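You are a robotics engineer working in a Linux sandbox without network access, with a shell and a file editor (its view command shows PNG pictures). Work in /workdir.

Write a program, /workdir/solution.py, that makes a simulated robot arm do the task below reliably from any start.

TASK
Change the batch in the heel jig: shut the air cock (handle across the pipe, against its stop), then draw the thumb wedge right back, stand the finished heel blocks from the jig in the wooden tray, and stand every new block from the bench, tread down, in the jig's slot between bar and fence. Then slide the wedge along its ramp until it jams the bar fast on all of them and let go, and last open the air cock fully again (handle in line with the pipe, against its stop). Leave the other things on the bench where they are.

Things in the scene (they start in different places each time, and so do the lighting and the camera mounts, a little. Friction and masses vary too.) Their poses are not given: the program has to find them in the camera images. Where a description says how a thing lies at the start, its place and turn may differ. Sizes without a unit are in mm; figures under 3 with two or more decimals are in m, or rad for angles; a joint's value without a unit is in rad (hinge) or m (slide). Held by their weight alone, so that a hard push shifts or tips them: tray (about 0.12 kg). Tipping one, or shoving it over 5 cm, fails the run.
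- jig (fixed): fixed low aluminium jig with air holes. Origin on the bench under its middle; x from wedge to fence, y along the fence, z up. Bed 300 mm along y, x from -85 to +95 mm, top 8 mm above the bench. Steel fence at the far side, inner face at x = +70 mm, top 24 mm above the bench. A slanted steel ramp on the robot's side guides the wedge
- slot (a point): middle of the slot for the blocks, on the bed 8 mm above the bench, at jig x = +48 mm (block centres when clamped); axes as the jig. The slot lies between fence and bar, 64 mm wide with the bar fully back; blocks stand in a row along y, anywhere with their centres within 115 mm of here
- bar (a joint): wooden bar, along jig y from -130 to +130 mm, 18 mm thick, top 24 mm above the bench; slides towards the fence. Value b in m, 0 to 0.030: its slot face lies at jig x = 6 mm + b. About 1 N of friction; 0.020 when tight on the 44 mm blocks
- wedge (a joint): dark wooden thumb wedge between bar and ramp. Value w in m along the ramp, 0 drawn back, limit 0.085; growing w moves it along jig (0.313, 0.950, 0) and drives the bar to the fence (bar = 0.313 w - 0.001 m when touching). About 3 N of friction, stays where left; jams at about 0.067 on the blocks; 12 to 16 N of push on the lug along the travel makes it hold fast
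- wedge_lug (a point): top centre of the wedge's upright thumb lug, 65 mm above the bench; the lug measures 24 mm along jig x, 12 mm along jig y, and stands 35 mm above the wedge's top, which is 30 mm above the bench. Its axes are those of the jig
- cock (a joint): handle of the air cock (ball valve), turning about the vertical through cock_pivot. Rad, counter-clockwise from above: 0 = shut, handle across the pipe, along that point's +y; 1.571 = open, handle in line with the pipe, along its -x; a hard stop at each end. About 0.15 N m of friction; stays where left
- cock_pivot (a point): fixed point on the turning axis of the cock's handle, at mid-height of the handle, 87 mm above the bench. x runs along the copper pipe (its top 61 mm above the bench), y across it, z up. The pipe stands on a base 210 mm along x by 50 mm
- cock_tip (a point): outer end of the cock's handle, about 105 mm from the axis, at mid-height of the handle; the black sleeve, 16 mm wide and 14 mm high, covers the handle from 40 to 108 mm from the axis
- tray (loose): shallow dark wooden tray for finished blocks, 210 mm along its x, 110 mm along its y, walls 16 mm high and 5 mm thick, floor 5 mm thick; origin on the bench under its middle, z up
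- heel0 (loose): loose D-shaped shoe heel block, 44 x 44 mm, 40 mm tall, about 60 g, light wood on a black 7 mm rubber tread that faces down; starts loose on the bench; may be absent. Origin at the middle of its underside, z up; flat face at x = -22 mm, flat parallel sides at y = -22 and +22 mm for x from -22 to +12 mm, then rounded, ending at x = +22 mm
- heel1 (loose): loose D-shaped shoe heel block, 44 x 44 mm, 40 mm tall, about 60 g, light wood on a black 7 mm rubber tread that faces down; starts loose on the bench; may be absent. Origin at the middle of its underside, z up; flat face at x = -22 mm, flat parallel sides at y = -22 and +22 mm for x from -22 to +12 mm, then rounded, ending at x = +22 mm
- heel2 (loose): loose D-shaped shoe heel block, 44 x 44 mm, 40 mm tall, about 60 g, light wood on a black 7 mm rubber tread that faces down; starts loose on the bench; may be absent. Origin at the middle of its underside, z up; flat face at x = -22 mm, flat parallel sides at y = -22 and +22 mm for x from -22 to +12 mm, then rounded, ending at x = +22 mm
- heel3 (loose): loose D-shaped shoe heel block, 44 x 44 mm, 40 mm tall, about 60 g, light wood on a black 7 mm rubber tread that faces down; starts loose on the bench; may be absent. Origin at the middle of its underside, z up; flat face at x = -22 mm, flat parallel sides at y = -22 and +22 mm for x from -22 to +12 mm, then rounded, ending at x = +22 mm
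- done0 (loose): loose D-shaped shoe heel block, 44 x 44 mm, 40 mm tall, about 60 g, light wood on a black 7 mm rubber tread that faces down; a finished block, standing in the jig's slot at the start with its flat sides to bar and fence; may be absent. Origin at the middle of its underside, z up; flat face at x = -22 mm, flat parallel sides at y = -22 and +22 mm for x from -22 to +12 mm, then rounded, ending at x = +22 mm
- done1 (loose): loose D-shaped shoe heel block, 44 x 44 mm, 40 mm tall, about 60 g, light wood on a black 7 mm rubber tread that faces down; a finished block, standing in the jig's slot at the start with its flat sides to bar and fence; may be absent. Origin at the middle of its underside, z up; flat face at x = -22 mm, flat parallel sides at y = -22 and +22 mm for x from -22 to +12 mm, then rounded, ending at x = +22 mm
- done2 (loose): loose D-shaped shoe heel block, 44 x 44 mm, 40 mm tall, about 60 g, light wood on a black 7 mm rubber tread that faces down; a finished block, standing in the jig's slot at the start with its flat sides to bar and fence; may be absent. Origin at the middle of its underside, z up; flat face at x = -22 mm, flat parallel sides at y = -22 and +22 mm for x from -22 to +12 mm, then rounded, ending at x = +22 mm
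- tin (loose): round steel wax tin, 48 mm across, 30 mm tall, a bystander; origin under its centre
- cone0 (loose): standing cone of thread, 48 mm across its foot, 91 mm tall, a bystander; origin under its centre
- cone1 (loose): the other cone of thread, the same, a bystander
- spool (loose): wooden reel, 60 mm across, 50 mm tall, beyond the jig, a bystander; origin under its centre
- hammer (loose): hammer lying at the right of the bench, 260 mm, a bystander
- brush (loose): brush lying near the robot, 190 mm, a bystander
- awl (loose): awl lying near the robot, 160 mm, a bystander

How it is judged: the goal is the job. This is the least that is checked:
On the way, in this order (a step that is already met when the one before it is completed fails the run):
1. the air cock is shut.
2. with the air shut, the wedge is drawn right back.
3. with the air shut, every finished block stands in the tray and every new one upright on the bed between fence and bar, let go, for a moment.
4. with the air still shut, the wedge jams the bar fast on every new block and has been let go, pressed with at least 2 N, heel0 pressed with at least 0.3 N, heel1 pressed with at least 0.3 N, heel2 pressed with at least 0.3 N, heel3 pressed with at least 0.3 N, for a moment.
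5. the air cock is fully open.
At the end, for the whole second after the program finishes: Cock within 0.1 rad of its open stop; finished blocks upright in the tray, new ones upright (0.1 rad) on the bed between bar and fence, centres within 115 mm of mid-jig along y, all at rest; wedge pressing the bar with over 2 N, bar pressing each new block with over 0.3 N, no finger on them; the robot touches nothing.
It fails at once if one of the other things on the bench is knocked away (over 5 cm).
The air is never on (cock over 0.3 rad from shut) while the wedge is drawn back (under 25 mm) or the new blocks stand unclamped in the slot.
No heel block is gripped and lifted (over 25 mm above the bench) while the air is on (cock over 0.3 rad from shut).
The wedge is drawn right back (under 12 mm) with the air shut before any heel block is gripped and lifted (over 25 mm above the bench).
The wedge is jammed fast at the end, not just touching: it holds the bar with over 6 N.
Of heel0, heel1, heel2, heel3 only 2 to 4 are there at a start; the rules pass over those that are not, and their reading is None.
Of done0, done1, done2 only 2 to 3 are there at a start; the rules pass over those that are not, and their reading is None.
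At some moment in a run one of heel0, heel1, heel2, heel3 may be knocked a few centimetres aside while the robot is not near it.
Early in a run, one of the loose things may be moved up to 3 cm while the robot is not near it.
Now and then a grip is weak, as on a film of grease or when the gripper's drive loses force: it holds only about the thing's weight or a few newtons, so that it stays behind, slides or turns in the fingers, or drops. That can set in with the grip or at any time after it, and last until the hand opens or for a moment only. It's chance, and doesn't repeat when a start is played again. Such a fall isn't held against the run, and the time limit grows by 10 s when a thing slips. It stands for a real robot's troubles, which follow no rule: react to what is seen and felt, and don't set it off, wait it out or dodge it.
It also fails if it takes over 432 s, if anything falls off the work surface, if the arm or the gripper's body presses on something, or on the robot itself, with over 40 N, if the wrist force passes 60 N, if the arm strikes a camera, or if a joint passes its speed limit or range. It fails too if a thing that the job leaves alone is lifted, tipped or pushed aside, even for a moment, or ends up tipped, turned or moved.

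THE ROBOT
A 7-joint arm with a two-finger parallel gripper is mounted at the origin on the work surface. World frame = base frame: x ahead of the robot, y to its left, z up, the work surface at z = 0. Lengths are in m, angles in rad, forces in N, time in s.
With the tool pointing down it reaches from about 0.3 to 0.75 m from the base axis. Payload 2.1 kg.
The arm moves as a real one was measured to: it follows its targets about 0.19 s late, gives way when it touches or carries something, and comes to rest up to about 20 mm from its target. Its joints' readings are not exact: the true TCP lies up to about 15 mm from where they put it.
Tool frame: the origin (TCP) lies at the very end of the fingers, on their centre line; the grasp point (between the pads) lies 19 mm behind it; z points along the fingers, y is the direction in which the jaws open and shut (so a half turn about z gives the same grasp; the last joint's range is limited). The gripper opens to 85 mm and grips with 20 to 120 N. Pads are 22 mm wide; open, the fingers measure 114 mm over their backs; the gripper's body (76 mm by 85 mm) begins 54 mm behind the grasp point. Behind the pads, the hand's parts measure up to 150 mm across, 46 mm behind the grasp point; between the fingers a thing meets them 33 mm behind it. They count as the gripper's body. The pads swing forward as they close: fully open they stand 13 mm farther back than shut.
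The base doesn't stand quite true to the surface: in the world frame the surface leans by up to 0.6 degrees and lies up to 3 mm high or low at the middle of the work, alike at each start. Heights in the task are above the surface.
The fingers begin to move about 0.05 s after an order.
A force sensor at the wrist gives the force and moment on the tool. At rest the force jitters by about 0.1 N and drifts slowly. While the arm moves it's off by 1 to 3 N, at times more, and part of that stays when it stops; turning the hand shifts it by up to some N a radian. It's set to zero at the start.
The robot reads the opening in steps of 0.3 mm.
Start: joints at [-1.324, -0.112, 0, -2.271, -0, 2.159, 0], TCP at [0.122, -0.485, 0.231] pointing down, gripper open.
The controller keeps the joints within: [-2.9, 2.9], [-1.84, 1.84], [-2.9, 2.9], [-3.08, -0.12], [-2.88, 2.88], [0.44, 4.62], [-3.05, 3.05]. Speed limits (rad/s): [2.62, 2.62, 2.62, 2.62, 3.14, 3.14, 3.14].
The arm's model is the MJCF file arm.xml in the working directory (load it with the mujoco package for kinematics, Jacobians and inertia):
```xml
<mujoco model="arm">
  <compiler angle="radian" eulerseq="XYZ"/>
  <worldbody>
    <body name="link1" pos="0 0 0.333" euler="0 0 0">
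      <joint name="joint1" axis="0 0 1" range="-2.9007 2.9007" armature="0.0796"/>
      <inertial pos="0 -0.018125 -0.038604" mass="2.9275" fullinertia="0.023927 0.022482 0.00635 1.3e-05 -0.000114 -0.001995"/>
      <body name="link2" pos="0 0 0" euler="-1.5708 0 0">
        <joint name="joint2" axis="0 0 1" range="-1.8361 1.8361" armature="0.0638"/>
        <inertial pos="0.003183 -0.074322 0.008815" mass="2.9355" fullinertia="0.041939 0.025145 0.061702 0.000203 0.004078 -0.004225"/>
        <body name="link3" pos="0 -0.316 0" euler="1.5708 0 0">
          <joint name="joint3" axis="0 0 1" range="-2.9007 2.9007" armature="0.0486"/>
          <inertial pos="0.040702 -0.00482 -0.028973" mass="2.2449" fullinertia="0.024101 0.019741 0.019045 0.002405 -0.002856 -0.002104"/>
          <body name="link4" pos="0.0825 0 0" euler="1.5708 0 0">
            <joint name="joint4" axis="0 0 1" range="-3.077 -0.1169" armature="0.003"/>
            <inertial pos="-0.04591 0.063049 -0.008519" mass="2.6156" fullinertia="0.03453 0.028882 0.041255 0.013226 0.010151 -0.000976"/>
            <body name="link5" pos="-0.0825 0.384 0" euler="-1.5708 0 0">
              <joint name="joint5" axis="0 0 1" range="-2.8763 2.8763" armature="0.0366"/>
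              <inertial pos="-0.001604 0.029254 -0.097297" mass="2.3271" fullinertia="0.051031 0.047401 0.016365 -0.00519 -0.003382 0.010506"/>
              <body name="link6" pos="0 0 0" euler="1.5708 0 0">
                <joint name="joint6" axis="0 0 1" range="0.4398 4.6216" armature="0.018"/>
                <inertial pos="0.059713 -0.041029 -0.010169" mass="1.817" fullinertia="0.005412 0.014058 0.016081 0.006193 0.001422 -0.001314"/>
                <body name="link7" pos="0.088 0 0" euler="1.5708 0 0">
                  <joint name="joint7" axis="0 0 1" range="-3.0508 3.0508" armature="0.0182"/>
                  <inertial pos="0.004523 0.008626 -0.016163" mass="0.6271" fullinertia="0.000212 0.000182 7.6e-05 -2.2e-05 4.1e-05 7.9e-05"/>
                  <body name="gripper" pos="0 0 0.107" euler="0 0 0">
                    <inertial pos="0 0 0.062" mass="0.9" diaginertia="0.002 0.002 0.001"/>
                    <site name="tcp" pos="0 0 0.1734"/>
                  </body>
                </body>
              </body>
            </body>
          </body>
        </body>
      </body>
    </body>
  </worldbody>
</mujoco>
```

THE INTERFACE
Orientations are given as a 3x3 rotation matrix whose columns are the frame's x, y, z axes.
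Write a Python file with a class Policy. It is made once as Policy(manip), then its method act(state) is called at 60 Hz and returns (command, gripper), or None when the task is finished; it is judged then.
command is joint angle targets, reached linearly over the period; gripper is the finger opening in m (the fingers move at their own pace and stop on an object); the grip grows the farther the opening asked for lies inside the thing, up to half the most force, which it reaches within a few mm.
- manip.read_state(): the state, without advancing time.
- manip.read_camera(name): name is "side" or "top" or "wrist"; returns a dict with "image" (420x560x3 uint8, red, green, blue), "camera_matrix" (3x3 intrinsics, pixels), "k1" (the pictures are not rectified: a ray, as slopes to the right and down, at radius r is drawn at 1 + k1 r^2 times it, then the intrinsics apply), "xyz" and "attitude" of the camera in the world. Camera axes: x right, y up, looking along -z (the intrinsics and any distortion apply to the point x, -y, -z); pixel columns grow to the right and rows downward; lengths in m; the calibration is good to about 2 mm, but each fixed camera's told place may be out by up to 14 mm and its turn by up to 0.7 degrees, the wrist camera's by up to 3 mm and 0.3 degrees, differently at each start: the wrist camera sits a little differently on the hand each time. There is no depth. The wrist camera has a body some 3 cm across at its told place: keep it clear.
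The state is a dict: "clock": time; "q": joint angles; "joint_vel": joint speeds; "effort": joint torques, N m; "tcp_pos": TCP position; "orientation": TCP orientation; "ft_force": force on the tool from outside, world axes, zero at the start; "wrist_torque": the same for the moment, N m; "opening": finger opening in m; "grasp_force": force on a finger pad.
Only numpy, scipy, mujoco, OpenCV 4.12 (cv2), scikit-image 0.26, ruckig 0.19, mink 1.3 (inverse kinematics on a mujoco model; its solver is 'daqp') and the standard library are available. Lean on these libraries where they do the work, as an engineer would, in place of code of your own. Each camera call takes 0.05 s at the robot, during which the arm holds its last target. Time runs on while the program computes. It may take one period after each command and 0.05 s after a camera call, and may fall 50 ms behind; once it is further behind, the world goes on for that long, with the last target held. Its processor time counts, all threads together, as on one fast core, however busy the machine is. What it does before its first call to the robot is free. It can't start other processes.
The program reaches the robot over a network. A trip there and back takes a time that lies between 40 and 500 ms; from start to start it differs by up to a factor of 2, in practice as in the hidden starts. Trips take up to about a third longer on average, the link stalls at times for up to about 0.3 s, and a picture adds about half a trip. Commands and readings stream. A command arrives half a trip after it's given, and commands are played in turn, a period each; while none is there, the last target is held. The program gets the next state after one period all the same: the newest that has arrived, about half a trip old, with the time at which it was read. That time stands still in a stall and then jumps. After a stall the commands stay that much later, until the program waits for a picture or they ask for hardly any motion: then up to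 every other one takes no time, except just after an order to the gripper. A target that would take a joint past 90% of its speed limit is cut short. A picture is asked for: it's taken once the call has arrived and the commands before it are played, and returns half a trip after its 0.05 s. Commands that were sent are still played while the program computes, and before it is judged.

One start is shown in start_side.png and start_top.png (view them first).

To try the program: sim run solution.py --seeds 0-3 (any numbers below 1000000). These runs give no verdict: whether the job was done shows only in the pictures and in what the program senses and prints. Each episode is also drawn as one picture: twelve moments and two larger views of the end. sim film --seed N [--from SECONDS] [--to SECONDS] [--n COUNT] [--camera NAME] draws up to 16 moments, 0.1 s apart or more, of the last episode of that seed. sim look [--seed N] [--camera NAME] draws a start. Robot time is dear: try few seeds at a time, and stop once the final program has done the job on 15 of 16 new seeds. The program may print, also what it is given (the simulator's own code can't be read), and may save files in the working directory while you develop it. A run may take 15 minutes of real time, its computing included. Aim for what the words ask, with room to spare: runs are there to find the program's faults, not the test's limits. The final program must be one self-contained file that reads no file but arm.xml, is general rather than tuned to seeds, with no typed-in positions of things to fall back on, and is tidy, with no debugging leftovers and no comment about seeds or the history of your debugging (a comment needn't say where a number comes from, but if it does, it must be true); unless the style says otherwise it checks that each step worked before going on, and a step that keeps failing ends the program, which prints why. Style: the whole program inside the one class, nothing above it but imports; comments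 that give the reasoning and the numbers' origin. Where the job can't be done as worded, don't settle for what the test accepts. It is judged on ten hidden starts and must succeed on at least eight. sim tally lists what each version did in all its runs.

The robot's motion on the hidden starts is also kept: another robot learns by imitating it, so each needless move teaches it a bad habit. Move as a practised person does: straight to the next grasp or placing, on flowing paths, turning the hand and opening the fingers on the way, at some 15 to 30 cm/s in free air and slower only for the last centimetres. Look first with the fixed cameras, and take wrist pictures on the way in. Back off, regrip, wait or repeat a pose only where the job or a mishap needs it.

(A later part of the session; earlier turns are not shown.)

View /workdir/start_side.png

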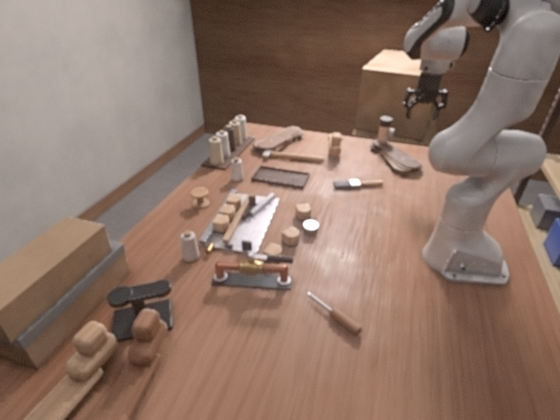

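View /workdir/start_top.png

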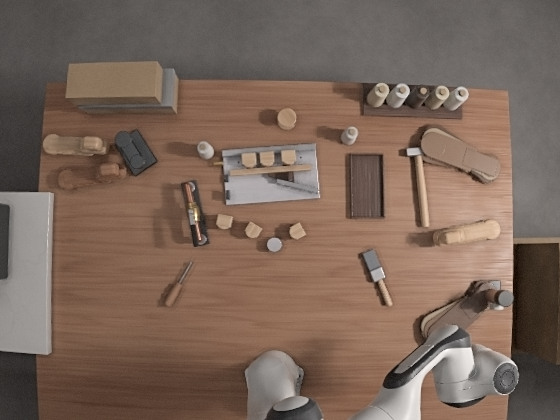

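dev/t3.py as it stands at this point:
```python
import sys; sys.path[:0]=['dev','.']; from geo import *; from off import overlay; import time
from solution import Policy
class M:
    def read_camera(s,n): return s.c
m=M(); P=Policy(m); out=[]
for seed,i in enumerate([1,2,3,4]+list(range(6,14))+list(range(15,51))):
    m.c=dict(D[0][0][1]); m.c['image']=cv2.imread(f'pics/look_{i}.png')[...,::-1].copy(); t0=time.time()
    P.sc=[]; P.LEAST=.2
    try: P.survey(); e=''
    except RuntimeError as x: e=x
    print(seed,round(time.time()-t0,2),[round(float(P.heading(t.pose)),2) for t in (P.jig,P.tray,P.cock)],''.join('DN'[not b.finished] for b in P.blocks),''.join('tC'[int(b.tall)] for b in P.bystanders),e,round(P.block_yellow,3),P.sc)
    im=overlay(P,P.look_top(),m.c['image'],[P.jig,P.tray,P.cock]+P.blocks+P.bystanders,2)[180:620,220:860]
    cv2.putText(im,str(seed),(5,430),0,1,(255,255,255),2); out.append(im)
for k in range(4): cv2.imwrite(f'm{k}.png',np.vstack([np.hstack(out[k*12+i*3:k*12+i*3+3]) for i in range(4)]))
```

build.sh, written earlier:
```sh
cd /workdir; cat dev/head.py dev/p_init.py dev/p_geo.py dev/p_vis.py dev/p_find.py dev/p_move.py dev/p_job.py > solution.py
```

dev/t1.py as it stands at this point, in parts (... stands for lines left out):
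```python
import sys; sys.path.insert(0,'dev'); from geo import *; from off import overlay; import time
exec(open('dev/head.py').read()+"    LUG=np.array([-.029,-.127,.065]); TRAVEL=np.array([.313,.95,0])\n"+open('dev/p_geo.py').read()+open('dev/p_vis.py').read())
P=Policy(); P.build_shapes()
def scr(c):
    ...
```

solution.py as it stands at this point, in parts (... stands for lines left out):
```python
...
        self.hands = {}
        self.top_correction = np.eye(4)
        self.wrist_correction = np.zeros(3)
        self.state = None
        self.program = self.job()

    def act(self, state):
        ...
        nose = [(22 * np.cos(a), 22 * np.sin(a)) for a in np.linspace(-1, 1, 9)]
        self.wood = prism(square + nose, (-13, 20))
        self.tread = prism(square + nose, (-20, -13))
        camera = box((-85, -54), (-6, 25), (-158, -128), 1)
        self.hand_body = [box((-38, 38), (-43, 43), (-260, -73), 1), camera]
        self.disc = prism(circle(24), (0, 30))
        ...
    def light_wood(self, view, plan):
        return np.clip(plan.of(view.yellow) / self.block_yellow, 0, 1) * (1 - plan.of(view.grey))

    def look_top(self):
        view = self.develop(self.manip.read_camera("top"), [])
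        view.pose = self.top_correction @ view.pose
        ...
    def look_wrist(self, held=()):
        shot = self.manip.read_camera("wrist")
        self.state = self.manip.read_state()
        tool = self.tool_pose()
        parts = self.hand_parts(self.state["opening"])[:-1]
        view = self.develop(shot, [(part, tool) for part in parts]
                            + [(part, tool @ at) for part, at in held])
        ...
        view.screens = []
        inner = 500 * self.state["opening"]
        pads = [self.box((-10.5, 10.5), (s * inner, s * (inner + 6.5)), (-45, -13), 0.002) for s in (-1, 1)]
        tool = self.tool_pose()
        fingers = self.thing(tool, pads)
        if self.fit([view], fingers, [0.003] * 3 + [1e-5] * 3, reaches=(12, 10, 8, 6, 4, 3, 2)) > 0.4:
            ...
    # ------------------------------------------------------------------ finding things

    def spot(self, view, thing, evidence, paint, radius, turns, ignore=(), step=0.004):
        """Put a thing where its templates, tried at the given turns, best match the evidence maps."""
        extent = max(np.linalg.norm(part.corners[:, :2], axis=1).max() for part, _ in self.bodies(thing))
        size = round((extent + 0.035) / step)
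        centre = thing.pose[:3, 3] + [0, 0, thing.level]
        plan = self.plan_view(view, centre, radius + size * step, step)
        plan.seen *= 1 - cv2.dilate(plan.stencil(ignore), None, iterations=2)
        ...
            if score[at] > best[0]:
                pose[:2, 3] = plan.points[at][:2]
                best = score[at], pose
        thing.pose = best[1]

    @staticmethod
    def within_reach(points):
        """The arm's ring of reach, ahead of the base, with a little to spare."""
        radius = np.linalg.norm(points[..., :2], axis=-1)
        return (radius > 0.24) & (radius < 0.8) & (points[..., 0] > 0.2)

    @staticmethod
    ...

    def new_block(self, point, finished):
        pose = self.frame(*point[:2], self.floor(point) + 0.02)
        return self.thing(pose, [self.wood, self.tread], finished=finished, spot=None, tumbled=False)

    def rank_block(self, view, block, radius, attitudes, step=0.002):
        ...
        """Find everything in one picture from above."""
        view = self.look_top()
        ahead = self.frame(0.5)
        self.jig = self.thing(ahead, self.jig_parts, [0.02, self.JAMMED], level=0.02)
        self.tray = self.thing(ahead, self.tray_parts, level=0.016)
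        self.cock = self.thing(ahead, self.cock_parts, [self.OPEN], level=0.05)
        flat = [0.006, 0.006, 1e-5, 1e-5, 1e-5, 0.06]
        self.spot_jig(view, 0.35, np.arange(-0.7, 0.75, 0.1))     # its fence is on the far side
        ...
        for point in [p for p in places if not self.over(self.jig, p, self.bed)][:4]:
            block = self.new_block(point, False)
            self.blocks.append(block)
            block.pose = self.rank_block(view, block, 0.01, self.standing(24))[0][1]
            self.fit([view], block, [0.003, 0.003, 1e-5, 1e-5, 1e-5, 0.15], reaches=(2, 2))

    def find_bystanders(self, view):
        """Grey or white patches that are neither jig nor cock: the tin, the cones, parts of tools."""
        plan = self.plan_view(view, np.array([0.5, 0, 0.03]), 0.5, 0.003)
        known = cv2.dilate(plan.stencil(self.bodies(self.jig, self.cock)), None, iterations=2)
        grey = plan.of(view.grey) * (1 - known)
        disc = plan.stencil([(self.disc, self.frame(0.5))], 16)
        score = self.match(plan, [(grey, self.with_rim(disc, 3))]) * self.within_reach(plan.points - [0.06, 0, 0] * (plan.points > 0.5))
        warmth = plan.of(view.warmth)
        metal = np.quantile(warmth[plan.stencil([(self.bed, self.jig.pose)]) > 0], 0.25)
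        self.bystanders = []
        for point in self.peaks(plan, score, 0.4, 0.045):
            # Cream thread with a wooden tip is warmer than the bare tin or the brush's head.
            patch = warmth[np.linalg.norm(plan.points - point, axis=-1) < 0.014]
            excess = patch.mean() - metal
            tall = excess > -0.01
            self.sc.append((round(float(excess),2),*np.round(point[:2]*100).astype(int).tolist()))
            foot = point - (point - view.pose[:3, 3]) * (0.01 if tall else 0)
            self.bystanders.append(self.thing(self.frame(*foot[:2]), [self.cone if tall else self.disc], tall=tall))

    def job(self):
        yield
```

```bash
cd /workdir; python - <<'EOF'
s=open('dev/p_find.py').read()
s=s.replace("        thing.pose = best[1]\n","        thing.pose = best[1]\n        return best[0]\n")
s=s.replace('''        """Put a thing where its templates, tried at the given turns, best match the evidence maps."""''','''        """Put a thing where its templates, tried at the given turns, best match the evidence maps.

        Returns the score of that match.
        """''')
s=s.replace('''            block.pose = self.rank_block(view, block, 0.01, self.standing(24))[0][1]
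            self.fit([view], block, [0.003, 0.003, 1e-5, 1e-5, 1e-5, 0.15], reaches=(2, 2))
''','''            # Colour is too blurred at this range to show the turn; the outline of the lit top does.
            self.spot(view, block, lambda plan: self.slopes(plan.of(view.light), 0.15),
                      lambda draw: self.slopes(cv2.blur(draw(self.lid), (2, 2)), 1),
                      0.012, np.arange(0, 2 * np.pi, 0.13), step=0.0015)
''')
s=s.replace("finished=finished, spot=None, tumbled=False)","level=0.02,\n                          finished=finished, spot=None, tumbled=False, tries=0)")
a=s.index("    def find_bystanders")
s=s[:a]+'''    def find_bystanders(self, view):
        """Grey or white patches that are neither jig nor cock: the tin, the cones, parts of tools."""
        plan = self.plan_view(view, np.array([0.5, 0, 0.03]), 0.5, 0.003)
        known = cv2.dilate(plan.stencil(self.bodies(self.jig, self.cock, *self.blocks)), None, iterations=2)
        warmth = plan.of(view.warmth)
        disc = plan.stencil([(self.disc, self.frame(0.5))], 16)
        score = self.match(plan, [(self.pallor(warmth) * (1 - known), self.with_rim(disc, 3))])
        metal = np.quantile(warmth[plan.stencil([(self.bed, self.jig.pose)]) > 0], 0.25)
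        self.bystanders = []
        for point in self.peaks(plan, score * self.within_reach(plan.points, 0.06), 0.42, 0.045):
            # Cream thread with a wooden tip is warmer than the bare tin or the brush's head.
            tall = warmth[np.linalg.norm(plan.points - point, axis=-1) < 0.014].mean() > metal + 0.09
            foot = point - (point - view.pose[:3, 3]) * (0.01 if tall else 0)
            self.bystanders.append(self.thing(self.frame(*foot[:2]), [self.cone if tall else self.disc], level=0.03))

    @staticmethod
    def pallor(warmth):
        return np.clip((0.75 - warmth) / 0.25, 0, 1)

    # ------------------------------------------------------------------ wrist pictures

    def things(self):
        return [self.jig, self.tray, self.cock, *self.blocks, *self.bystanders]

    def carry_over(self, thing, before, others):
        """Move other things as a better look has moved this one: the error seen is common to them."""
        turn = self.wrap(self.heading(thing.pose) - self.heading(before))
        change = self.frame(*thing.pose[:3, 3], turn) @ self.frame(*-before[:3, 3])
        for other in others:
            other.pose = change @ other.pose
        return change

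    def locate_cock(self, view):
        cock = self.cock
        before = cock.pose.copy()
        if not cock.seen_close:
            self.spot_cock(view, 0.04, np.arange(-0.3, 0.31, 0.04), step=0.002)
        else:
            self.scan_joint(view, cock, 0, np.linspace(0, self.OPEN, 20), self.handle, view.grey)
        share = self.fit([view], cock, [0.006, 0.006, 0.006, 0.005, 0.005, 0.04, 0.1],
                         self.bodies(*self.blocks), reaches=(12, 9, 6, 4, 3, 2))
        if share < 0.3:
            cock.pose = before
            return False
        if not cock.seen_close:
            cock.seen_close = True
            # Its turn is poorly known from above, so only its shift is passed on.
            before[:3, :3] = cock.pose[:3, :3]
            change = self.carry_over(cock, before, [t for t in self.things() if t is not cock])
            self.top_correction = change @ self.top_correction
        return True

    def locate_jig(self, view):
        jig = self.jig
        before = jig.pose.copy()
        in_jig = [b for b in self.blocks if self.over(jig, b.pose[:3, 3], self.bed)]
        if not jig.seen_close:
            self.spot_jig(view, 0.03, np.arange(-0.04, 0.05, 0.02))
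            self.carry_over(jig, before, in_jig)
        else:
            blocks = self.bodies(*self.blocks)
            self.scan_joint(view, jig, 0, np.arange(0, 0.023, 0.002), [self.bar], 1 - view.grey,
                            blocks + self.bodies(jig)[-2:])
        rough = jig.pose.copy()
        share = self.fit([view], jig, [0.004, 0.004, 0.005, 0.006, 0.006, 0.015, 0.002, 0.004],
                         self.bodies(*self.blocks), reaches=(4, 3, 2) if jig.seen_close else (9, 6, 4, 3, 2))
        if share < 0.3:
            jig.pose = rough
            return False
        self.carry_over(jig, rough, in_jig)
        if not jig.seen_close:
            jig.seen_close = True
            rest = [t for t in self.things() if not any(t is k for k in [jig, self.cock] + in_jig)]
            self.top_correction = self.carry_over(jig, before, rest) @ self.top_correction
        return True

    def locate_wedge(self, view):
        """The wedge is the one dark, red-brown thing on the jig."""
        brown = np.clip(-view.light / 0.3 + 0.5, 0, 1) * np.clip((view.warmth - 0.15) / 0.2, 0, 1)
        self.scan_joint(view, self.jig, 1, np.arange(0, 0.076, 0.003), [self.wedge, self.lug], brown,
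                        self.bodies(*self.blocks))

    def locate_tray(self, view, others):
        tray = self.tray
        before = tray.pose.copy()
        self.spot_tray(view, 0.05, np.arange(-0.3, 0.31, 0.04))
        if self.fit([view], tray, [0.004, 0.004, 0.004, 0.004, 0.004, 0.03], self.bodies(*others)) < 0.25:
            tray.pose = before
            return False
        tray.seen_close = True
        return True

    def lying(self):
        """Attitudes of a fallen block: on a flat side, its flat face, its round end, or its top."""
        falls = [self.frame(roll=np.pi / 2), self.frame(pitch=-np.pi / 2), self.frame(pitch=2.0),
                 self.frame(roll=np.pi)]
        return [turn @ fall for fall in falls for turn in self.standing(18)]

    def locate_block(self, views, block, radius):
        """Find a block near where it was thought to be, in the last of the views."""
        before = block.pose.copy()
        others = self.bodies(*(t for t in self.things() if t is not block))
        if self.over(self.jig, before[:3, 3], self.bed) and not block.tumbled:
            radius, attitudes = 0.012, self.standing(4, self.heading(self.jig.pose))
        else:
            attitudes = self.standing(30) + (self.lying() if block.tumbled else [])
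        tilt, lift = (0.25, 0.008) if block.tumbled else (1e-5, 0.003)
        tried = []
        for score, pose in self.rank_block(views[-1], block, radius, attitudes):
            if score < 0.3 or len(tried) == (6 if block.tumbled else 3):
                break
            if any(np.trace(pose[:3, :3].T @ start[:3, :3]) > 2.8 for _, start, _ in tried):
                continue
            # Slide it along the line of sight until it stands on what lies beneath.
            ray = pose[:3, 3] - views[-1].pose[:3, 3]
            bottom = min(self.apply(pose, part.corners)[:, 2].min() for part in (self.wood, self.tread))
            pose[:3, 3] += ray * (self.floor(pose[:3, 3]) - bottom) / ray[2]
            block.pose = pose.copy()
            share = self.fit(views, block, [0.004, 0.004, lift, tilt, tilt, 0.12], others, reaches=(5, 3, 2, 2))
            tried.append((share + score, pose, block.pose))
        quality, _, pose = max(tried, key=lambda entry: entry[0], default=(0, None, None))
        block.pose = pose if quality > 0.8 else before
        return quality > 0.8

    def locate_neighbours(self, view, block):
        """Loose things beside a block may have been moved since the first picture."""
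        for other in self.blocks + self.bystanders:
            before = other.pose.copy()
            if other is block or np.linalg.norm(before[:2, 3] - block.pose[:2, 3]) > 0.13:
                continue
            if any(other is b for b in self.blocks):
                if other.spot is None and not other.finished:
                    self.locate_block([view], other, 0.06)
            elif self.spot(view, other, lambda plan: [self.pallor(plan.of(view.warmth))],
                           lambda draw: [self.with_rim(draw(self.bodies(other)[0][0]), 4)], 0.04, [0],
                           self.bodies(self.jig, self.cock, *self.blocks), step=0.002) < 0.55:
                other.pose = before

'''
s=s.replace("def within_reach(points):","def within_reach(points, beyond=0.0):").replace("(radius < 0.8)","(radius < 0.8 + beyond)")
s=s.replace("self.JAMMED], level=0.02)","self.JAMMED], level=0.02, seen_close=False)").replace("level=0.016)","level=0.016, seen_close=False)").replace("level=0.05)","level=0.06, seen_close=False)")
open('dev/p_find.py','w').write(s)
s=open('dev/p_geo.py').read()
s=s.replace("        camera = box(","        self.lid = prism(square + nose, (19, 20))\n        camera = box(")
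open('dev/p_geo.py','w').write(s)
s=open('dev/p_vis.py').read()
a=s.index("    def look_top"); b=s.index("        tool = self.tool_pose()\n        parts")
s=s[:a]+'''    def take_picture(self, camera):
        """A picture takes one and a half round trips and 0.05 s, which tells how slow the link is."""
        asked = self.manip.read_state()["clock"]
        shot = self.manip.read_camera(camera)
        self.state = self.manip.read_state()
        self.trips.append((self.state["clock"] - asked - 0.05) / 1.5)
        return shot

    def look_top(self):
        view = self.develop(self.take_picture("top"), [])
        view.pose = self.top_correction @ view.pose
        return view

    def look_wrist(self, held=()):
        shot = self.take_picture("wrist")
        self.tare()
'''+s[b:]
open('dev/p_vis.py','w').write(s)
s=open('dev/p_init.py').read()
s=s.replace("        self.state = None\n","        self.trips, self.free_readings = [], []\n        self.watch = None\n        self.state = None\n")
open('dev/p_init.py','w').write(s)
EOF
cat > dev/p_move.py <<'EOF'
    # ------------------------------------------------------------------ the arm

    def tool_pose(self):
        pose = np.eye(4)
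        pose[:3, :3], pose[:3, 3] = self.state["orientation"], self.state["tcp_pos"]
        return pose

    def tool_frame(self, hand):
        """A hand pose is x, y, z, yaw, pitch, roll; with no pitch or roll the tool points down."""
        return self.frame(*hand[:5], hand[5] + np.pi)

    def hand_pose(self, tool):
        yaw, pitch, roll = Rotation.from_matrix(tool[:3, :3]).as_euler("ZYX")
        return np.r_[tool[:3, 3], yaw, pitch, self.wrap(roll - np.pi)]

    def nearest_yaw(self, point, yaw, period, near):
        """The equivalent of a yaw that is nearest to another and within the last joint's range."""
        bearing = np.arctan2(point[1], point[0])
        options = yaw + period * np.arange(-4, 5)
        options = options[np.abs(options - bearing) < 2.75]
        return options[np.argmin(np.abs(options - near))] if len(options) else None

    def tare(self):
        """Take the present force reading, in free air, as zero.

        The sensor's offset turns with the hand; the readings so far give its direction in the tool.
        """
        self.free_readings.append(np.c_[self.state["orientation"], self.state["ft_force"]])
        readings = np.array(self.free_readings)
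        spread = (readings - readings.mean(0)).reshape(-1, 4)
        self.sensor_offset = np.linalg.solve(spread[:, :3].T @ spread[:, :3] + 0.02 * np.eye(3),
                                             spread[:, :3].T @ spread[:, 3])
        self.sensor_zero = self.state["ft_force"] - self.state["orientation"] @ self.sensor_offset

    def pushing(self):
        """The force that the tool puts on its surroundings."""
        return self.sensor_zero + self.state["orientation"] @ self.sensor_offset - self.state["ft_force"]

    def start_motion(self):
        self.arm.update(np.array(self.state["q"]))
        self.speed, self.rub = np.zeros(7), np.zeros(7)
        # A set-point is the hand pose, the finger opening, and the force the tool should exert.
        self.aim = np.r_[self.hand_pose(self.tool_pose()), 0.085, 0, 0, 0]
        self.recent = deque([self.aim.copy()] * len(self.window), len(self.window))

    def tick(self):
        """One period: the joint targets at which the springy arm follows the smoothed set-point."""
        if self.watch and not self.watch():
            raise InterruptedError
        self.recent.append(self.aim.copy())
        point = self.window @ np.array(self.recent)
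        self.tool_task.set_target(mink.SE3.from_matrix(self.tool_frame(point)))
        before = self.arm.q
        for _ in range(2):
            self.arm.integrate_inplace(mink.solve_ik(self.arm, [self.tool_task, self.elbow_task], self.DT,
                                                     "daqp", damping=1e-4, limits=self.joint_limits), self.DT)
        speed = (self.arm.q - before) / self.DT
        acceleration, self.speed = (speed - self.speed) / self.DT, speed
        # Dry friction swings round over the first 2 mrad of a joint's move.
        self.rub = np.clip(self.rub + speed * self.DT / 0.001, -1, 1)

        data = self.arm.data
        mujoco.mj_forward(self.model, data)
        gravity, inertia = data.qfrc_bias, np.zeros(7)
        mujoco.mj_mulM(self.model, data, inertia, acceleration)
        flange, tip = np.zeros((6, 7)), np.zeros((3, 7))
        mujoco.mj_jacBody(self.model, data, flange[:3], flange[3:], self.model.body("gripper").id)
        mujoco.mj_jacSite(self.model, data, tip, None, self.model.site("tcp").id)
        torque = (self.BIAS[0] + self.BIAS[1] * gravity + inertia + tip.T @ point[7:]
                  + (self.FRICTION[0] + self.FRICTION[1] * np.abs(gravity)) * self.rub
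                  + self.JOINT_DAMPER * speed + flange.T @ (self.FLANGE_DAMPER * (flange @ speed)))
        spring = np.diag(self.JOINT_SPRING) + flange.T * self.FLANGE_SPRING @ flange
        low, high = self.model.jnt_range.T
        yield np.clip(self.arm.q + np.linalg.solve(spring, torque), low + 0.02, high - 0.02), point[6]

    def glide(self, hand=None, speed=NEAR, opening=None, force=None):
        """Run the set-point straight to a new value; the next glide blends on without a stop."""
        start, end = self.aim, self.aim.copy()
        for part, value in ((slice(0, 6), hand), (6, opening), (slice(7, 10), force)):
            if value is not None:
                end[part] = value
        # The last joint also has to undo the swing of the first.
        swing = np.arctan2(end[1], end[0]) - np.arctan2(start[1], start[0])
        turn = max(abs(end[3] - start[3] - swing), 2 * np.abs(end[4:6] - start[4:6]).max())
        duration = max(np.linalg.norm(end[:3] - start[:3]) / speed, turn / self.TURN_RATE)
        for self.aim in np.linspace(start, end, max(1, round(duration / self.DT)) + 1)[1:]:
            yield from self.tick()

    def raised(self, hand, height):
        return np.r_[hand[:2], hand[2] + height, hand[3:6]]

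    def arrive(self):
        """Let the smoothing run out."""
        while np.abs(self.recent[3] - self.aim).max() > 1e-9:
            yield from self.tick()

    def await_answer(self, done, patience):
        """Hold until readings from after the last command have come back and satisfy done()."""
        due = self.state["clock"] + np.median(self.trips) + 0.08
        good = 0
        while good < 3 and self.state["clock"] < due + patience:
            clock = self.state["clock"]
            yield from self.tick()
            if self.state["clock"] > max(clock, due):
                good = good + 1 if done() else 0

    def settle(self):
        yield from self.arrive()
        yield from self.await_answer(lambda: np.abs(self.state["joint_vel"]).max() < 0.03, 1.0)

    def order_fingers(self, opening):
        for point in (self.aim, *self.recent):
            point[6] = opening

    def holds(self, width):
        return abs(self.state["opening"] - width) < 0.004

    def grip(self, width):
        """Close on a thing; report whether something of that width is now held firmly."""
        yield from self.arrive()
        self.order_fingers(width - 0.012)
        yield from self.await_answer(lambda: self.holds(width) and self.state["grasp_force"] > 20, 0.9)
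        return self.holds(width) and self.state["grasp_force"] > 20

    def let_go(self, opening):
        """Open and take the load off; the fingers are clear of the thing a third of a second later."""
        self.watch = None
        self.order_fingers(opening)
        self.aim[7:] = 0
        for _ in range(14):
            yield from self.tick()

    def press(self, direction, force, least):
        """Lean on something until it pushes back with the least force; return the force felt."""
        yield from self.glide(force=direction * force)
        for _ in range(4):
            yield from self.settle()
            felt = self.pushing() @ direction
            if felt >= least:
                break
            # The arm gives about 2 mm to the newton.
            yield from self.glide(self.aim[:6] + np.r_[direction, 0, 0, 0] * 0.002 * (force - felt), self.SLOW)
        return felt

    # ------------------------------------------------------------------ keeping clear

    def obstacles(self, without=None):
        return np.vstack([self.apply(pose, part.points)
                          for part, pose in self.bodies(*(t for t in self.things() if t is not without))])

    def clearance(self, points, hand, opening, held=()):
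        """A lower bound on the distance from the hand, and what it holds, to the points."""
        tool = self.tool_frame(hand)
        local = (points[np.linalg.norm(points - tool[:3, 3], axis=1) < 0.2] - tool[:3, 3]) @ tool[:3, :3]
        gap = 1.0
        for part, at in [(part, np.eye(4)) for part in self.hand_parts(opening)] + list(held):
            inside = (local - at[:3, 3]) @ at[:3, :3]
            gap = (inside @ part.planes[:, :3].T + part.planes[:, 3]).max(1).min(initial=gap)
        return gap

    def safe_height(self, points, hand, carrying):
        """Height of the TCP that passes 2 cm above all things that are near in plan."""
        lean = np.abs(np.sin(hand[4:6])).max()
        # Underside of the hand, any way round, against distance from its axis; 25 mm are added to
        # that distance for things that have been nudged and for the rounding of corners.
        distance = np.linalg.norm(points[:, :2] - hand[:2], axis=1) - 0.025 - 0.07 * lean
        lowest = -0.025 if carrying else 0.0
        underside = np.interp(distance, [0.032, 0.04, 0.055, 0.06, 0.08, 0.11], [lowest, 0, 0, 0.04, 0.055, 0.2])
        # Tools that lie flat aren't looked for; they are taken to be 3 cm high, anywhere.
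        return 0.02 + max((points[:, 2] - underside).max(), self.floor(hand[:3]) + 0.03 - lowest) + 0.01 * lean

    def travel(self, hand, opening=None, carrying=None):
        """Go to a pose, or as low above it as is safe, along the tightest arc that clears everything."""
        points = self.obstacles(carrying)
        points = points[points[:, 2] > 0.025]
        length = np.linalg.norm(hand[:2] - self.aim[:2])
        route = np.linspace(self.aim[:6], hand, 2 + int(length / 0.025))
        route[:, 2] = np.maximum([self.safe_height(points, p, carrying is not None) for p in route], route[:, 2])
        # Pull the profile taut: no dips between one obstacle and the next.
        corners = [0]
        while corners[-1] < len(route) - 1:
            rise = route[corners[-1] + 1:, 2] - route[corners[-1], 2]
            slope = rise / np.arange(1, len(rise) + 1)
            corners.append(corners[-1] + 1 + np.flatnonzero(slope > slope.max() - 1e-6)[-1])
        route[:, 2] = np.interp(np.arange(len(route)), corners, route[corners, 2])
        # One's own column and the neighbourhood of the base are avoided by bowing the path outwards.
        radius = np.linalg.norm(route[:, :2], axis=1)
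        route[1:-1, :2] *= np.maximum(1, 0.33 / radius[1:-1, None])
        openings = np.linspace(self.aim[6], self.aim[6] if opening is None else opening, len(route))
        for k, (point, width) in enumerate(zip(route, openings)):
            if k or point[2] > self.aim[2]:
                yield from self.glide(point, self.FAST, width)

    def stop_and_look(self, held=()):
        yield from self.arrive()
        return self.look_wrist(held)

EOF
cat > dev/p_job.py <<'EOF'
    # ------------------------------------------------------------------ the air cock

    def on_handle(self, angle, radius, height):
        """Hand pose over the handle, jaws across it and camera on the side of its tip."""
        point = self.apply(self.cock.pose @ self.frame(yaw=angle), [0, radius, height])
        return np.r_[point, self.cock_yaw + angle - self.cock_turn + self.heading(self.cock.pose), 0, 0]

    def turn_cock(self, goal, name):
        cock = self.cock
        # Of the two ways to hold the handle, take the one that keeps the last joint mid-range.
        bearing = np.arctan2(*cock.pose[1::-1, 3])
        self.cock_turn = self.heading(cock.pose) + self.OPEN / 2
        self.cock_yaw = bearing + self.wrap(self.cock_turn - np.pi / 2 - bearing + 0.6, np.pi) - 0.6
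        way = 1 if goal else -1
        for _ in range(self.TRIES):
            yield from self.travel(self.on_handle(cock.joints[0], 0.055, 0.17), 0.085)
            if not self.locate_cock((yield from self.stop_and_look())):
                continue
            start = cock.joints[0]
            # The fingertips go 6 mm below the sleeve, which leaves 13 mm to the pipe.
            yield from self.glide(self.on_handle(start, 0.08, 0.11), self.NEAR, 0.046)
            yield from self.glide(self.on_handle(start, 0.08, 0.074), 0.1)
            felt = 0.0
            if (yield from self.grip(0.016)):
                try:
                    self.watch = lambda: self.holds(0.016)
                    for angle in np.linspace(start, goal + 0.02 * way, 2 + int(abs(goal - start) / 0.075))[1:]:
                        tangent = -way * (cock.pose @ self.frame(yaw=angle))[:3, 0]
                        # 0.15 N m of friction is 2 N at the grip.
                        yield from self.glide(self.on_handle(angle, 0.08, 0.074), 0.095, force=2 * tangent)
                    felt = yield from self.press(tangent, 6, 4)
                except InterruptedError:
                    self.watch = None
                    yield from self.settle()
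            x, y, _ = self.apply(np.linalg.inv(cock.pose), self.state["tcp_pos"])
            cock.joints[0] = np.clip(np.arctan2(-x, y), 0, self.OPEN)
            yield from self.let_go(0.046)
            yield from self.glide(self.raised(self.aim, 0.04))
            if felt >= 4 and abs(np.arctan2(-x, y) - goal) < 0.08:
                cock.joints[0] = goal
                return
            print(f"The cock's handle isn't felt against its stop ({felt:.1f} N); trying again.")
        raise RuntimeError(f"couldn't {name} the air cock")

    # ------------------------------------------------------------------ the wedge

    def over_jig(self, local):
        """Hand pose at a point of the jig's frame with the jaws across the slot."""
        yaw = self.jig_side + self.wrap(self.heading(self.jig.pose) + np.pi / 2 - self.jig_side, np.pi)
        return np.r_[self.apply(self.jig.pose, local), yaw, 0, 0]

    def on_lug(self, travel, height):
        return self.over_jig([*(self.LUG + travel * self.TRAVEL)[:2], height])

    def view_jig(self, height=0.17):
        """Look from where wedge, bar and the whole slot are in the picture, on the way to the lug."""
        for _ in range(self.TRIES):
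            yield from self.travel(self.over_jig([-0.015, -0.06, height]), 0.06)
            view = yield from self.stop_and_look()
            if self.jig.seen_close:
                self.locate_wedge(view)
            if self.locate_jig(view):
                return view
            height += 0.02
        raise RuntimeError("the wrist camera doesn't show the jig")

    def slide_wedge(self, goal, force, least):
        """Take the lug across its 24 mm, slide it and lean on it; return the force and the travel."""
        start = self.jig.joints[1]
        direction = self.jig.pose[:3, :3] @ self.TRAVEL * (1 if goal else -1)
        # The fingertips stay level with the tops of the blocks, which stand close beside the lug.
        yield from self.glide(self.on_lug(start, 0.08), 0.2, 0.04)
        yield from self.glide(self.on_lug(start, 0.046), 0.1)
        felt = 0.0
        if (yield from self.grip(0.024)):
            try:
                self.watch = lambda: self.holds(0.024)
                yield from self.glide(force=3.5 * direction)
                yield from self.glide(self.on_lug(goal, 0.046), 0.07)
                felt = yield from self.press(direction, force, least)
            except InterruptedError:
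                self.watch = None
        reached = (self.apply(np.linalg.inv(self.jig.pose), self.state["tcp_pos"]) - self.LUG) @ self.TRAVEL
        self.jig.joints[1] = np.clip(reached, 0, self.JAMMED)
        # Ease off before opening, or the loaded arm would spring along the lug.
        yield from self.glide(self.on_lug(reached, 0.046), self.FAST, force=np.zeros(3))
        yield from self.arrive()
        yield from self.let_go(0.04)
        yield from self.glide(self.raised(self.aim, 0.035))
        return felt, reached

    def draw_wedge(self):
        for _ in range(self.TRIES):
            yield from self.view_jig()
            felt, reached = yield from self.slide_wedge(0.0, 8, 6)
            if felt >= 6 and reached < 0.006:
                return
            print(f"The wedge stopped {1000 * reached:.0f} mm from its end ({felt:.1f} N); trying again.")
        raise RuntimeError("couldn't draw the wedge back")

    def jam_wedge(self):
        """Starts from a look at the jig; returns False if the bar stops short of the blocks' 44 mm."""
        for _ in range(self.TRIES):
            felt, reached = yield from self.slide_wedge(self.JAMMED, 14, 12.5)
            self.jig.joints[0] = max(self.jig.joints[0], 0.313 * self.jig.joints[1] - 0.001)
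            for block in self.blocks:
                if not block.finished:
                    local = np.linalg.inv(self.jig.pose) @ block.pose
                    local[0, 3] = max(local[0, 3], self.jig.joints[0] + 0.028)
                    block.pose = self.jig.pose @ local
            view = yield from self.view_jig(0.13)
            if felt >= 12.5:
                return self.inspect(view, False) and self.jig.joints[1] > self.JAMMED - 0.005
            print(f"The wedge took only {felt:.1f} N at {1000 * reached:.0f} mm; trying again.")
        raise RuntimeError("couldn't jam the wedge")

    # ------------------------------------------------------------------ the blocks

    def spots(self, finished):
        """Places for the blocks' centres: a row in the tray, or a row in the middle of the slot."""
        count = sum(b.finished == finished for b in self.blocks)
        row = np.arange(count) - (count - 1) / 2
        if finished:
            # At 68 mm a finger fits between two blocks, and the end ones are 10 mm from the walls.
            pitch = 0.068 if count > 2 else 0.085
            return self.apply(self.tray.pose, [(pitch * k, 0, 0.025) for k in row])
        x = (0.006 + max(0, self.jig.joints[0]) + 0.070) / 2
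        return self.apply(self.jig.pose, [(x, 0.057 * k, 0.028) for k in row])

    def free_spots(self, block):
        taken = [b.spot for b in self.blocks if b is not block and b.finished == block.finished]
        return [(k, point) for k, point in enumerate(self.spots(block.finished)) if k not in taken]

    def settled_spot(self, block):
        """The free spot on which a block is seen to stand well, if there is one."""
        home = self.tray if block.finished else self.jig
        square = abs(self.wrap(self.heading(block.pose) - self.heading(home.pose), np.pi / 2)) < 0.12
        room = [0.011, 0.022, 0.007] if block.finished else [0.012, 0.011, 0.007]
        for k, point in self.free_spots(block):
            if ((np.abs((block.pose[:3, 3] - point) @ home.pose[:3, :3]) < room).all()
                    and block.pose[2, 2] > np.cos(0.13) and (square or block.finished)):
                return k
        return None

    def grasps(self, block):
        """(cost, hand pose) for grips on two opposite faces, upright or leaning about the jaws' axis."""
        centre, up = block.pose[:3, 3], block.pose[:3, 2]
        for axis, sign, lean in product(range(3), (1, -1), (0, 0.3, -0.3, 0.55, -0.55, 0.8, -0.8)):
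            jaws = sign * block.pose[:3, axis]
            if abs(jaws[2]) > 0.6:
                continue
            down = np.array([0, 0, -1.0]) + jaws[2] * jaws
            ahead = Rotation.from_rotvec(lean * jaws).apply(down / np.linalg.norm(down))
            tool = np.eye(4)
            tool[:3, :3] = np.c_[np.cross(jaws, ahead), jaws, ahead]
            # With the TCP at mid-height the pads hold the top 17 mm and clear bar and fence by 7 mm;
            # a leaning pad goes higher by as much as its corner dips.
            across = ahead - (ahead @ up) * up
            upright = ahead @ up < -0.6
            tool[:3, 3] = centre + (0.011 * np.linalg.norm(across) * up + 0.008 * across if upright else 0.004 * ahead)
            hand = self.hand_pose(tool)
            yaw = self.nearest_yaw(centre, hand[3], 2 * np.pi, self.aim[3])
            if yaw is not None and self.wrist_fits(tool):
                hand[3] = yaw
                # New blocks go in with their flat sides to bar and fence if they can be taken so.
                penalty = 3.0 * (axis != 1 and not block.finished)
                yield 0.5 * abs(yaw - self.aim[3]) + 2 * abs(lean) + penalty, hand

    @staticmethod
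    def wrist_fits(tool):
        """Whether the wrist, 280 mm behind the TCP, is within the arm's reach."""
        return 0.25 < np.linalg.norm((tool[:3, 3] - 0.28 * tool[:3, 2])[:2]) < 0.79

    def placings(self, block, pick, grasp):
        """(cost, spot, hand pose) for putting down a block so grasped; spot None is a rest on the bench."""
        pitch = -np.arctan2(grasp[0, 2], -grasp[2, 2])       # the hand's pitch with the block upright
        options = []
        if abs(grasp[1, 2]) < 0.5 and abs(pitch) < 0.9:
            for spot, point in self.free_spots(block):
                if block.finished:
                    yaws = [(0, self.heading(self.tray.pose) + k * np.pi / 2) for k in range(4)]
                else:
                    yaws = [(2 * k, self.over_jig(np.zeros(3))[3] + k * np.pi) for k in range(2)]
                options += [(cost, spot, point, yaw, pitch) for cost, yaw in yaws]
            rest_cost = 10
        else:
            # It can't be stood up from this grip: turn it a quarter, or just bring it into the open.
            pitch, rest_cost = self.wrap(pitch if abs(grasp[1, 2]) < 0.5 else pick[4], np.pi / 2), 16
            if abs(grasp[1, 2]) >= 0.5:
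                pitch, rest_cost = self.wrap(-np.arctan2(grasp[0, 0], -grasp[2, 0]), np.pi / 2), 22
        for point in self.open_places(block):
            options.append((rest_cost, None, point, pick[3], pitch))
        for cost, spot, point, yaw, pitch in options:
            yaw = self.nearest_yaw(point, yaw, 2 * np.pi, pick[3])
            if yaw is not None:
                tool = self.tool_frame([0, 0, 0, yaw, pitch, 0])
                tool[:3, 3] = point - tool[:3, :3] @ grasp[:3, 3]
                if self.wrist_fits(tool):
                    yield (cost + 0.5 * abs(yaw - pick[3]) + np.linalg.norm(point - pick[:3]), spot,
                           np.r_[tool[:3, 3], yaw, pitch, 0])

    def open_places(self, block):
        """Up to three places on the bench, near a fallen block, with 9 cm of room all round."""
        if not block.tumbled:
            return []
        if block.rests is None:
            centre, points = block.pose[:3, 3], self.obstacles(block)[::3]
            grid = centre + np.array(list(product(np.arange(-7, 8), np.arange(-7, 8), [0]))) * 0.035
            grid = grid[self.within_reach(grid, -0.15) & (grid[:, 0] > 0.3) & (np.abs(grid[:, 1]) < grid[:, 0] * 0.7)
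                        & ~self.over(self.jig, grid, self.bed) & ~self.over(self.tray, grid, self.tray_outline)]
            room = np.linalg.norm(grid[:, None, :2] - points[:, :2], axis=-1).min(1)
            order = np.argsort(np.linalg.norm(grid - centre, axis=1) + 20 * np.maximum(0, 0.09 - room))
            block.rests = [np.r_[point[:2], self.floor(point) + 0.021] for point in grid[order[:3]]]
        return block.rests

    def gates(self, hand):
        """Points from which to close in on a grip: above it, or to the side a leaning hand comes from."""
        back = -self.tool_frame(hand)[:3, 2]
        yield 0.0, hand + np.r_[0.03 * back / back[2], 0, 0, 0]
        if abs(hand[4]) > 0.2:
            yield 0.5, hand + np.r_[0.06 * back[:2] / np.linalg.norm(back[:2]), 0.025, 0, 0, 0]

    def plan_transfer(self, block):
        """The cheapest grip and placing: little turning and leaning, and 6 mm of room all the way."""
        points = self.obstacles(block)
        block.rests = None

        def crowding(gap):
            return 1500 * max(0.0, 0.006 - gap)

        best = SimpleNamespace(cost=np.inf)
        for grip_cost, pick in sorted(self.grasps(block), key=lambda option: option[0]):
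            if grip_cost >= best.cost:
                break
            grasp = np.linalg.inv(self.tool_frame(pick)) @ block.pose
            held = [(self.wood, grasp), (self.tread, grasp)]
            ways = []
            for (gate_cost, gate), opening in product(self.gates(pick), (0.064, 0.054)):
                gap = min(self.clearance(points, pick, opening), self.clearance(points, pick, 0.044),
                          *(self.clearance(points, p, opening) for p in ((pick + gate) / 2, gate)),
                          *(self.clearance(points, self.raised(gate, h), opening, held) for h in (0.025, 0.06)))
                ways.append((gate_cost + 0.7 * (opening < 0.06) + crowding(gap), gap, gate, opening))
                if ways[-1][0] == 0:
                    break
            way_cost, gap, gate, opening = min(ways, key=lambda way: way[0])
            for cost, spot, place in sorted(self.placings(block, pick, grasp), key=lambda option: option[0]):
                cost += grip_cost + way_cost
                if cost >= best.cost:
                    break
                # Brushing a block that already stands in its place does no harm, so less room will do.
                room = 0.003 + min(self.clearance(points, self.raised(place, h), 0.052, held) for h in (0.002, 0.035))
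                if cost + crowding(room) < best.cost:
                    best = SimpleNamespace(cost=cost + crowding(room), gap=min(gap, room), pick=pick, gate=gate,
                                           opening=opening, grasp=grasp, held=held, spot=spot, place=place)
        if not np.isfinite(best.cost):
            raise RuntimeError("a block lies out of the arm's reach")
        return best

    def transfer(self, block, plan):
        """One try at taking a block to its place; on a mishap it is left marked as not yet there."""
        block.tries += 1
        if block.tries > 2 * self.TRIES:
            raise RuntimeError("a block can't be brought to its place")
        if block.tumbled:
            yield from self.travel(np.r_[block.pose[:2, 3], block.pose[2, 3] + 0.11, self.aim[3], 0, 0], 0.085)
        else:
            yield from self.travel(self.raised(plan.gate, 0.04), plan.opening)
        view = yield from self.stop_and_look()
        if self.over(self.jig, block.pose[:3, 3], self.bed):
            self.locate_jig(view)
        if not self.locate_block([view], block, 0.07):
            block.tumbled = True
            if not self.locate_block([view], block, 0.1):
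                yield from self.search(block)
                return
        block.spot = self.settled_spot(block) if block.tries > 1 and not block.crooked else None
        if block.spot is not None:
            block.tumbled = False
            return
        self.locate_neighbours(view, block)
        plan = self.plan_transfer(block)
        if block.tumbled and block.pose[2, 2] < np.cos(0.13):
            # A second picture, from where the grip will come, fixes how high a fallen block lies.
            yield from self.travel(self.raised(plan.gate, 0.04), 0.075)
            self.locate_block([view, (yield from self.stop_and_look())], block, 0.02)
            plan = self.plan_transfer(block)
        if plan.gap < -0.002:
            raise RuntimeError("there is no room for the fingers at a block")
        if np.linalg.norm(plan.gate[:2] - self.aim[:2]) > 0.02 or np.abs(plan.gate[3:] - self.aim[3:6]).max() > 0.4:
            yield from self.travel(self.raised(plan.gate, 0.02), plan.opening)
        yield from self.glide(plan.gate, self.NEAR, plan.opening)
        yield from self.glide(plan.pick, 0.09)
        if not (yield from self.grip(0.044)):
            print("The grip on a block isn't firm; looking again.")
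            block.tumbled = not self.holds(0.044) or block.tumbled
            yield from self.let_go(plan.opening)
            yield from self.glide(plan.gate)
            return
        try:
            self.watch = lambda: self.holds(0.044)
            yield from self.lift(block, plan)
            yield from self.put_down(block, plan)
        except InterruptedError:
            print("A block slipped out of the fingers; looking for it.")
            self.watch = None
            point = self.state["tcp_pos"]
            block.pose = self.frame(*point[:2], self.floor(point) + 0.02, self.heading(block.pose))
            block.tumbled = True
            self.aim[7:] = 0
            if self.aim[2] < plan.gate[2]:
                yield from self.glide(np.r_[self.aim[:2], plan.gate[2], self.aim[3:6]])

    def lift(self, block, plan):
        gate, bar = plan.gate, self.jig.joints[0]
        local = self.apply(np.linalg.inv(self.jig.pose), block.pose[:3, 3])
        if bar > 0.003 and 0.02 < local[0] < 0.06 and abs(local[1]) < 0.13 and not block.tumbled:
            # The bar doesn't follow the wedge back; the block on its way out pushes it open.
            back = -self.jig.pose[:3, 0]
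            shift = np.r_[back * (local[0] - 0.028 + 0.002), 0, 0, 0]
            yield from self.glide(self.raised(plan.pick + shift, 0.002), 0.06, force=1.5 * back)
            yield from self.glide(self.raised(plan.pick + shift, 0.006), 0.02)
            self.jig.joints[0], gate = 0.0, gate + shift
        yield from self.glide(gate, self.NEAR, force=np.array([0, 0, 0.6]))      # its weight

    def put_down(self, block, plan):
        place, down = plan.place, np.array([0, 0, -1.0])
        home = self.tray if block.finished else self.jig
        look = plan.spot is not None and not home.seen_close
        for last in (False, True):
            yield from self.travel(self.raised(place, 0.05), carrying=block)
            if look:
                before = home.pose.copy()
                block.pose = self.tool_frame(self.aim) @ plan.grasp
                view = yield from self.stop_and_look(plan.held)
                if not (self.locate_tray(view, self.blocks) if block.finished else self.locate_jig(view)):
                    raise RuntimeError("the wrist camera doesn't show where the block is to go")
                target = self.thing(self.tool_frame(place), [])
                self.carry_over(home, before, [target])
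                turn = self.wrap(self.heading(home.pose) - self.heading(before))
                place = np.r_[target.pose[:3, 3], place[3] + turn, place[4:]]
                yield from self.glide(self.raised(place, 0.045))
            yield from self.glide(self.raised(place, 0.014))
            yield from self.glide(self.raised(place, -0.001), self.SLOW)
            felt = yield from self.press(down, 2.5, 1.0)
            # Bar, fence and the tray's walls stand 11 mm or more above the floor beside them.
            high = self.state["tcp_pos"][2] - place[2]
            if high < 0.008 or last or plan.spot is None:
                break
            print(f"A block met something {1000 * high:.0f} mm above its place; looking again.")
            yield from self.glide(self.raised(place, 0.05), force=np.zeros(3))
            look = True
        block.pose = self.frame(*(self.tool_pose() @ plan.grasp)[:3, 3]) @ self.frame(yaw=self.heading(self.tool_frame(place) @ plan.grasp))
        good = plan.spot is not None and high < 0.008 and felt >= 1.0
        block.spot, block.tumbled, block.crooked = plan.spot if good else None, not good, False
        yield from self.let_go(0.054)
        yield from self.glide(self.raised(place, 0.035 + max(high, 0)))

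    def search(self, block):
        """A block isn't where it was thought: look from higher up, then from above the whole bench."""
        centre, others = block.pose[:3, 3], [b for b in self.blocks if b is not block]
        yield from self.travel(np.r_[centre[:2], 0.25, self.aim[3], 0, 0], 0.085)
        places = self.block_places((yield from self.stop_and_look()), centre + [0, 0, 0.01], 0.3, others)
        if not places:
            yield from self.travel(self.parked)
            yield from self.arrive()
            places = self.block_places(self.look_top(), np.array([0.5, 0, 0.035]), 0.5, others)
        if not places:
            raise RuntimeError("a block is nowhere to be seen")
        point = min(places, key=lambda place: np.linalg.norm(place - centre))
        block.pose = self.frame(*point[:2], self.floor(point) + 0.02)

    def inspect(self, view, finished):
        """Check by sight that each block of one kind stands on its spot; unmark those that don't."""
        batch = [b for b in self.blocks if b.finished == finished]
        for block in batch:
            before = block.pose.copy()
            if not (self.locate_block([view], block, 0.015) and self.settled_spot(block) is not None):
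                print("A block doesn't look right on its spot; taking a closer look.")
                block.pose, block.spot, block.tumbled = before, None, True
        return all(block.spot is not None for block in batch)

    def move_batch(self, finished):
        """Bring the finished blocks to the tray, or the new ones to the slot, and see them there."""
        for _ in range(self.TRIES):
            while todo := [b for b in self.blocks if b.finished == finished and b.spot is None]:
                yield from self.transfer(*self.next_block(todo))
            if finished:
                yield from self.travel(np.r_[self.apply(self.tray.pose, [0, 0, 0.13]), self.aim[3], 0, 0], 0.064)
                view = yield from self.stop_and_look()
                before = self.tray.pose.copy()
                self.locate_tray(view, self.blocks)
            else:
                view = yield from self.view_jig()
            if self.inspect(view, finished):
                return
        raise RuntimeError("the blocks don't stand where they should")

    def next_block(self, todo):
        """A fallen block first; otherwise the nearest one that can be taken without contortions."""
        for block in todo:
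            if block.tumbled:
                return block, None
        options = []
        for block in sorted(todo, key=lambda b: np.linalg.norm(b.pose[:2, 3] - self.aim[:2])):
            options.append((block, self.plan_transfer(block)))
            if options[-1][1].cost < 2.7:
                break
        return min(options, key=lambda option: option[1].cost)

    # ------------------------------------------------------------------ the job

    def job(self):
        self.survey()
        self.calibrate_wrist()
        self.start_motion()
        self.parked = self.aim[:6].copy()
        yield from self.turn_cock(0.0, "shut")
        self.jig_side = self.nearest_yaw(self.jig.pose[:3, 3], self.heading(self.jig.pose) + np.pi / 2, np.pi, self.aim[3])
        for _ in range(self.TRIES):
            yield from self.draw_wedge()
            if any(b.finished and b.spot is None for b in self.blocks):
                yield from self.move_batch(True)
            yield from self.move_batch(False)
            if (yield from self.jam_wedge()):
                break
            print("The bar stopped short: a block stands askew. Setting it straight.")
            worst = max((b for b in self.blocks if not b.finished), key=lambda b: abs(
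                self.wrap(self.heading(b.pose) - self.heading(self.jig.pose), np.pi / 2)))
            worst.spot, worst.crooked = None, True
        else:
            raise RuntimeError("the bar doesn't close on all the blocks")
        yield from self.turn_cock(self.OPEN, "open")
        yield from self.glide(self.raised(self.aim, 0.03))
        yield from self.settle()
        print(f"Batch changed in {self.state['clock']:.0f} s.")
EOF
sed -i 's/tumbled=False, tries=0)/tumbled=False, crooked=False, tries=0)/' dev/p_find.py
cat > dev/mkdbg.py <<'EOF'
s=open('/workdir/solution.py').read()
s+='''

import pickle, time, traceback, os
Base=Policy
class Spy:
    def __init__(s,m,p): s.m=m; s.p=p
    def read_state(s): return s.m.read_state()
    def read_camera(s,n):
        c=s.m.read_camera(n); s.p.pics.append(dict(name=n,shot=c,state=s.m.read_state(),i=len(s.p.log),before=s.p.snap(),wc=s.p.wrist_correction.copy(),tc=s.p.top_correction.copy())); return c
class Policy(Base):
    def __init__(s,m):
        s.log=[]; s.pics=[]; s.ev=[]; super().__init__(Spy(m,s))
    def snap(s):
        if not hasattr(s,'bystanders'): return None
        return [{k:(v.copy() if isinstance(v,np.ndarray) else v) for k,v in vars(t).items() if k!='layout'}|{'tall':t.layout(t.joints)[0][0] is s.cone} for t in s.things()]
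    def note(s,*a): s.ev.append((round(s.state['clock'],2),len(s.pics)-1)+a)
    def fit(s,views,t,*a,**k):
        r=super().fit(views,t,*a,**k)
        if len(s.pics)>1: s.note('fit',len(t.joints),len(t.layout(t.joints)),round(float(r),2),np.round(t.pose[:3,3]*1000,1).tolist(),round(float(s.heading(t.pose)),3),round(float(t.pose[2,2]),3),np.round(t.joints,4).tolist())
        return r
    def err(s): 
        h=s.hand_pose(s.tool_pose()); return np.round((h[:3]-s.aim[:3])*1000,1).tolist(),np.round(s.wrap(h[3:]-s.aim[3:6]),3).tolist()
    def grip(s,w):
        r=yield from super().grip(w); s.note('GRIP',w,bool(r),round(s.state['opening'],4),round(s.state['grasp_force'],1),s.err(),np.round(s.pushing(),1).tolist()); return r
    def press(s,d,f,l):
        r=yield from super().press(d,f,l); s.note('PRESS',f,round(float(r),1),s.err(),np.round(s.pushing(),1).tolist()); return r
    def slide_wedge(s,*a):
        r=yield from super().slide_wedge(*a); s.note('WEDGE',np.round(r,4).tolist()); return r
    def plan_transfer(s,b):
        p=super().plan_transfer(b); s.note('plan',round(float(p.cost),2),round(float(p.gap)*1000,1),np.round(p.pick,3).tolist(),p.opening,p.spot,np.round(p.place,3).tolist()); return p
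    def act(s,st):
        try: r=super().act(st)
        except Exception: traceback.print_exc(); print(traceback.format_exc()); r=None
        if s.pics and 'after' not in s.pics[-1]:
            for p in s.pics: p.setdefault('after',s.snap())
        if r is not None: s.log.append((st,r[0],r[1],s.window@np.array(s.recent),s.arm.q,s.rub.copy()))
        if r is None or len(s.log)%1800==0 and SAFE:
            s.fn=getattr(s,'fn','data/run_%d.pkl'%int(time.time()*10))
            pickle.dump((s.log,s.pics,s.ev,getattr(s,'block_yellow',0)),open(s.fn,'wb'))
            if r is None: print(s.fn,'trip',round(float(np.median(s.trips)),2),'wc',np.round(s.wrist_correction*1000,1))
        return r
SAFE=True
'''
open('/workdir/dev/dbg.py','w').write(s)
EOF
echo "python dev/mkdbg.py" >> dev/build.sh; sh dev/build.sh
sed -i 's/^class M:/class M:\n    def read_state(s): return dict(clock=0)/; s/.tC.\[int(b.tall)\]/"tC"[b.layout(0)[0][0] is P.cone]/' dev/t3.py; python dev/t3.py | cut -c1-70 | head -50
```

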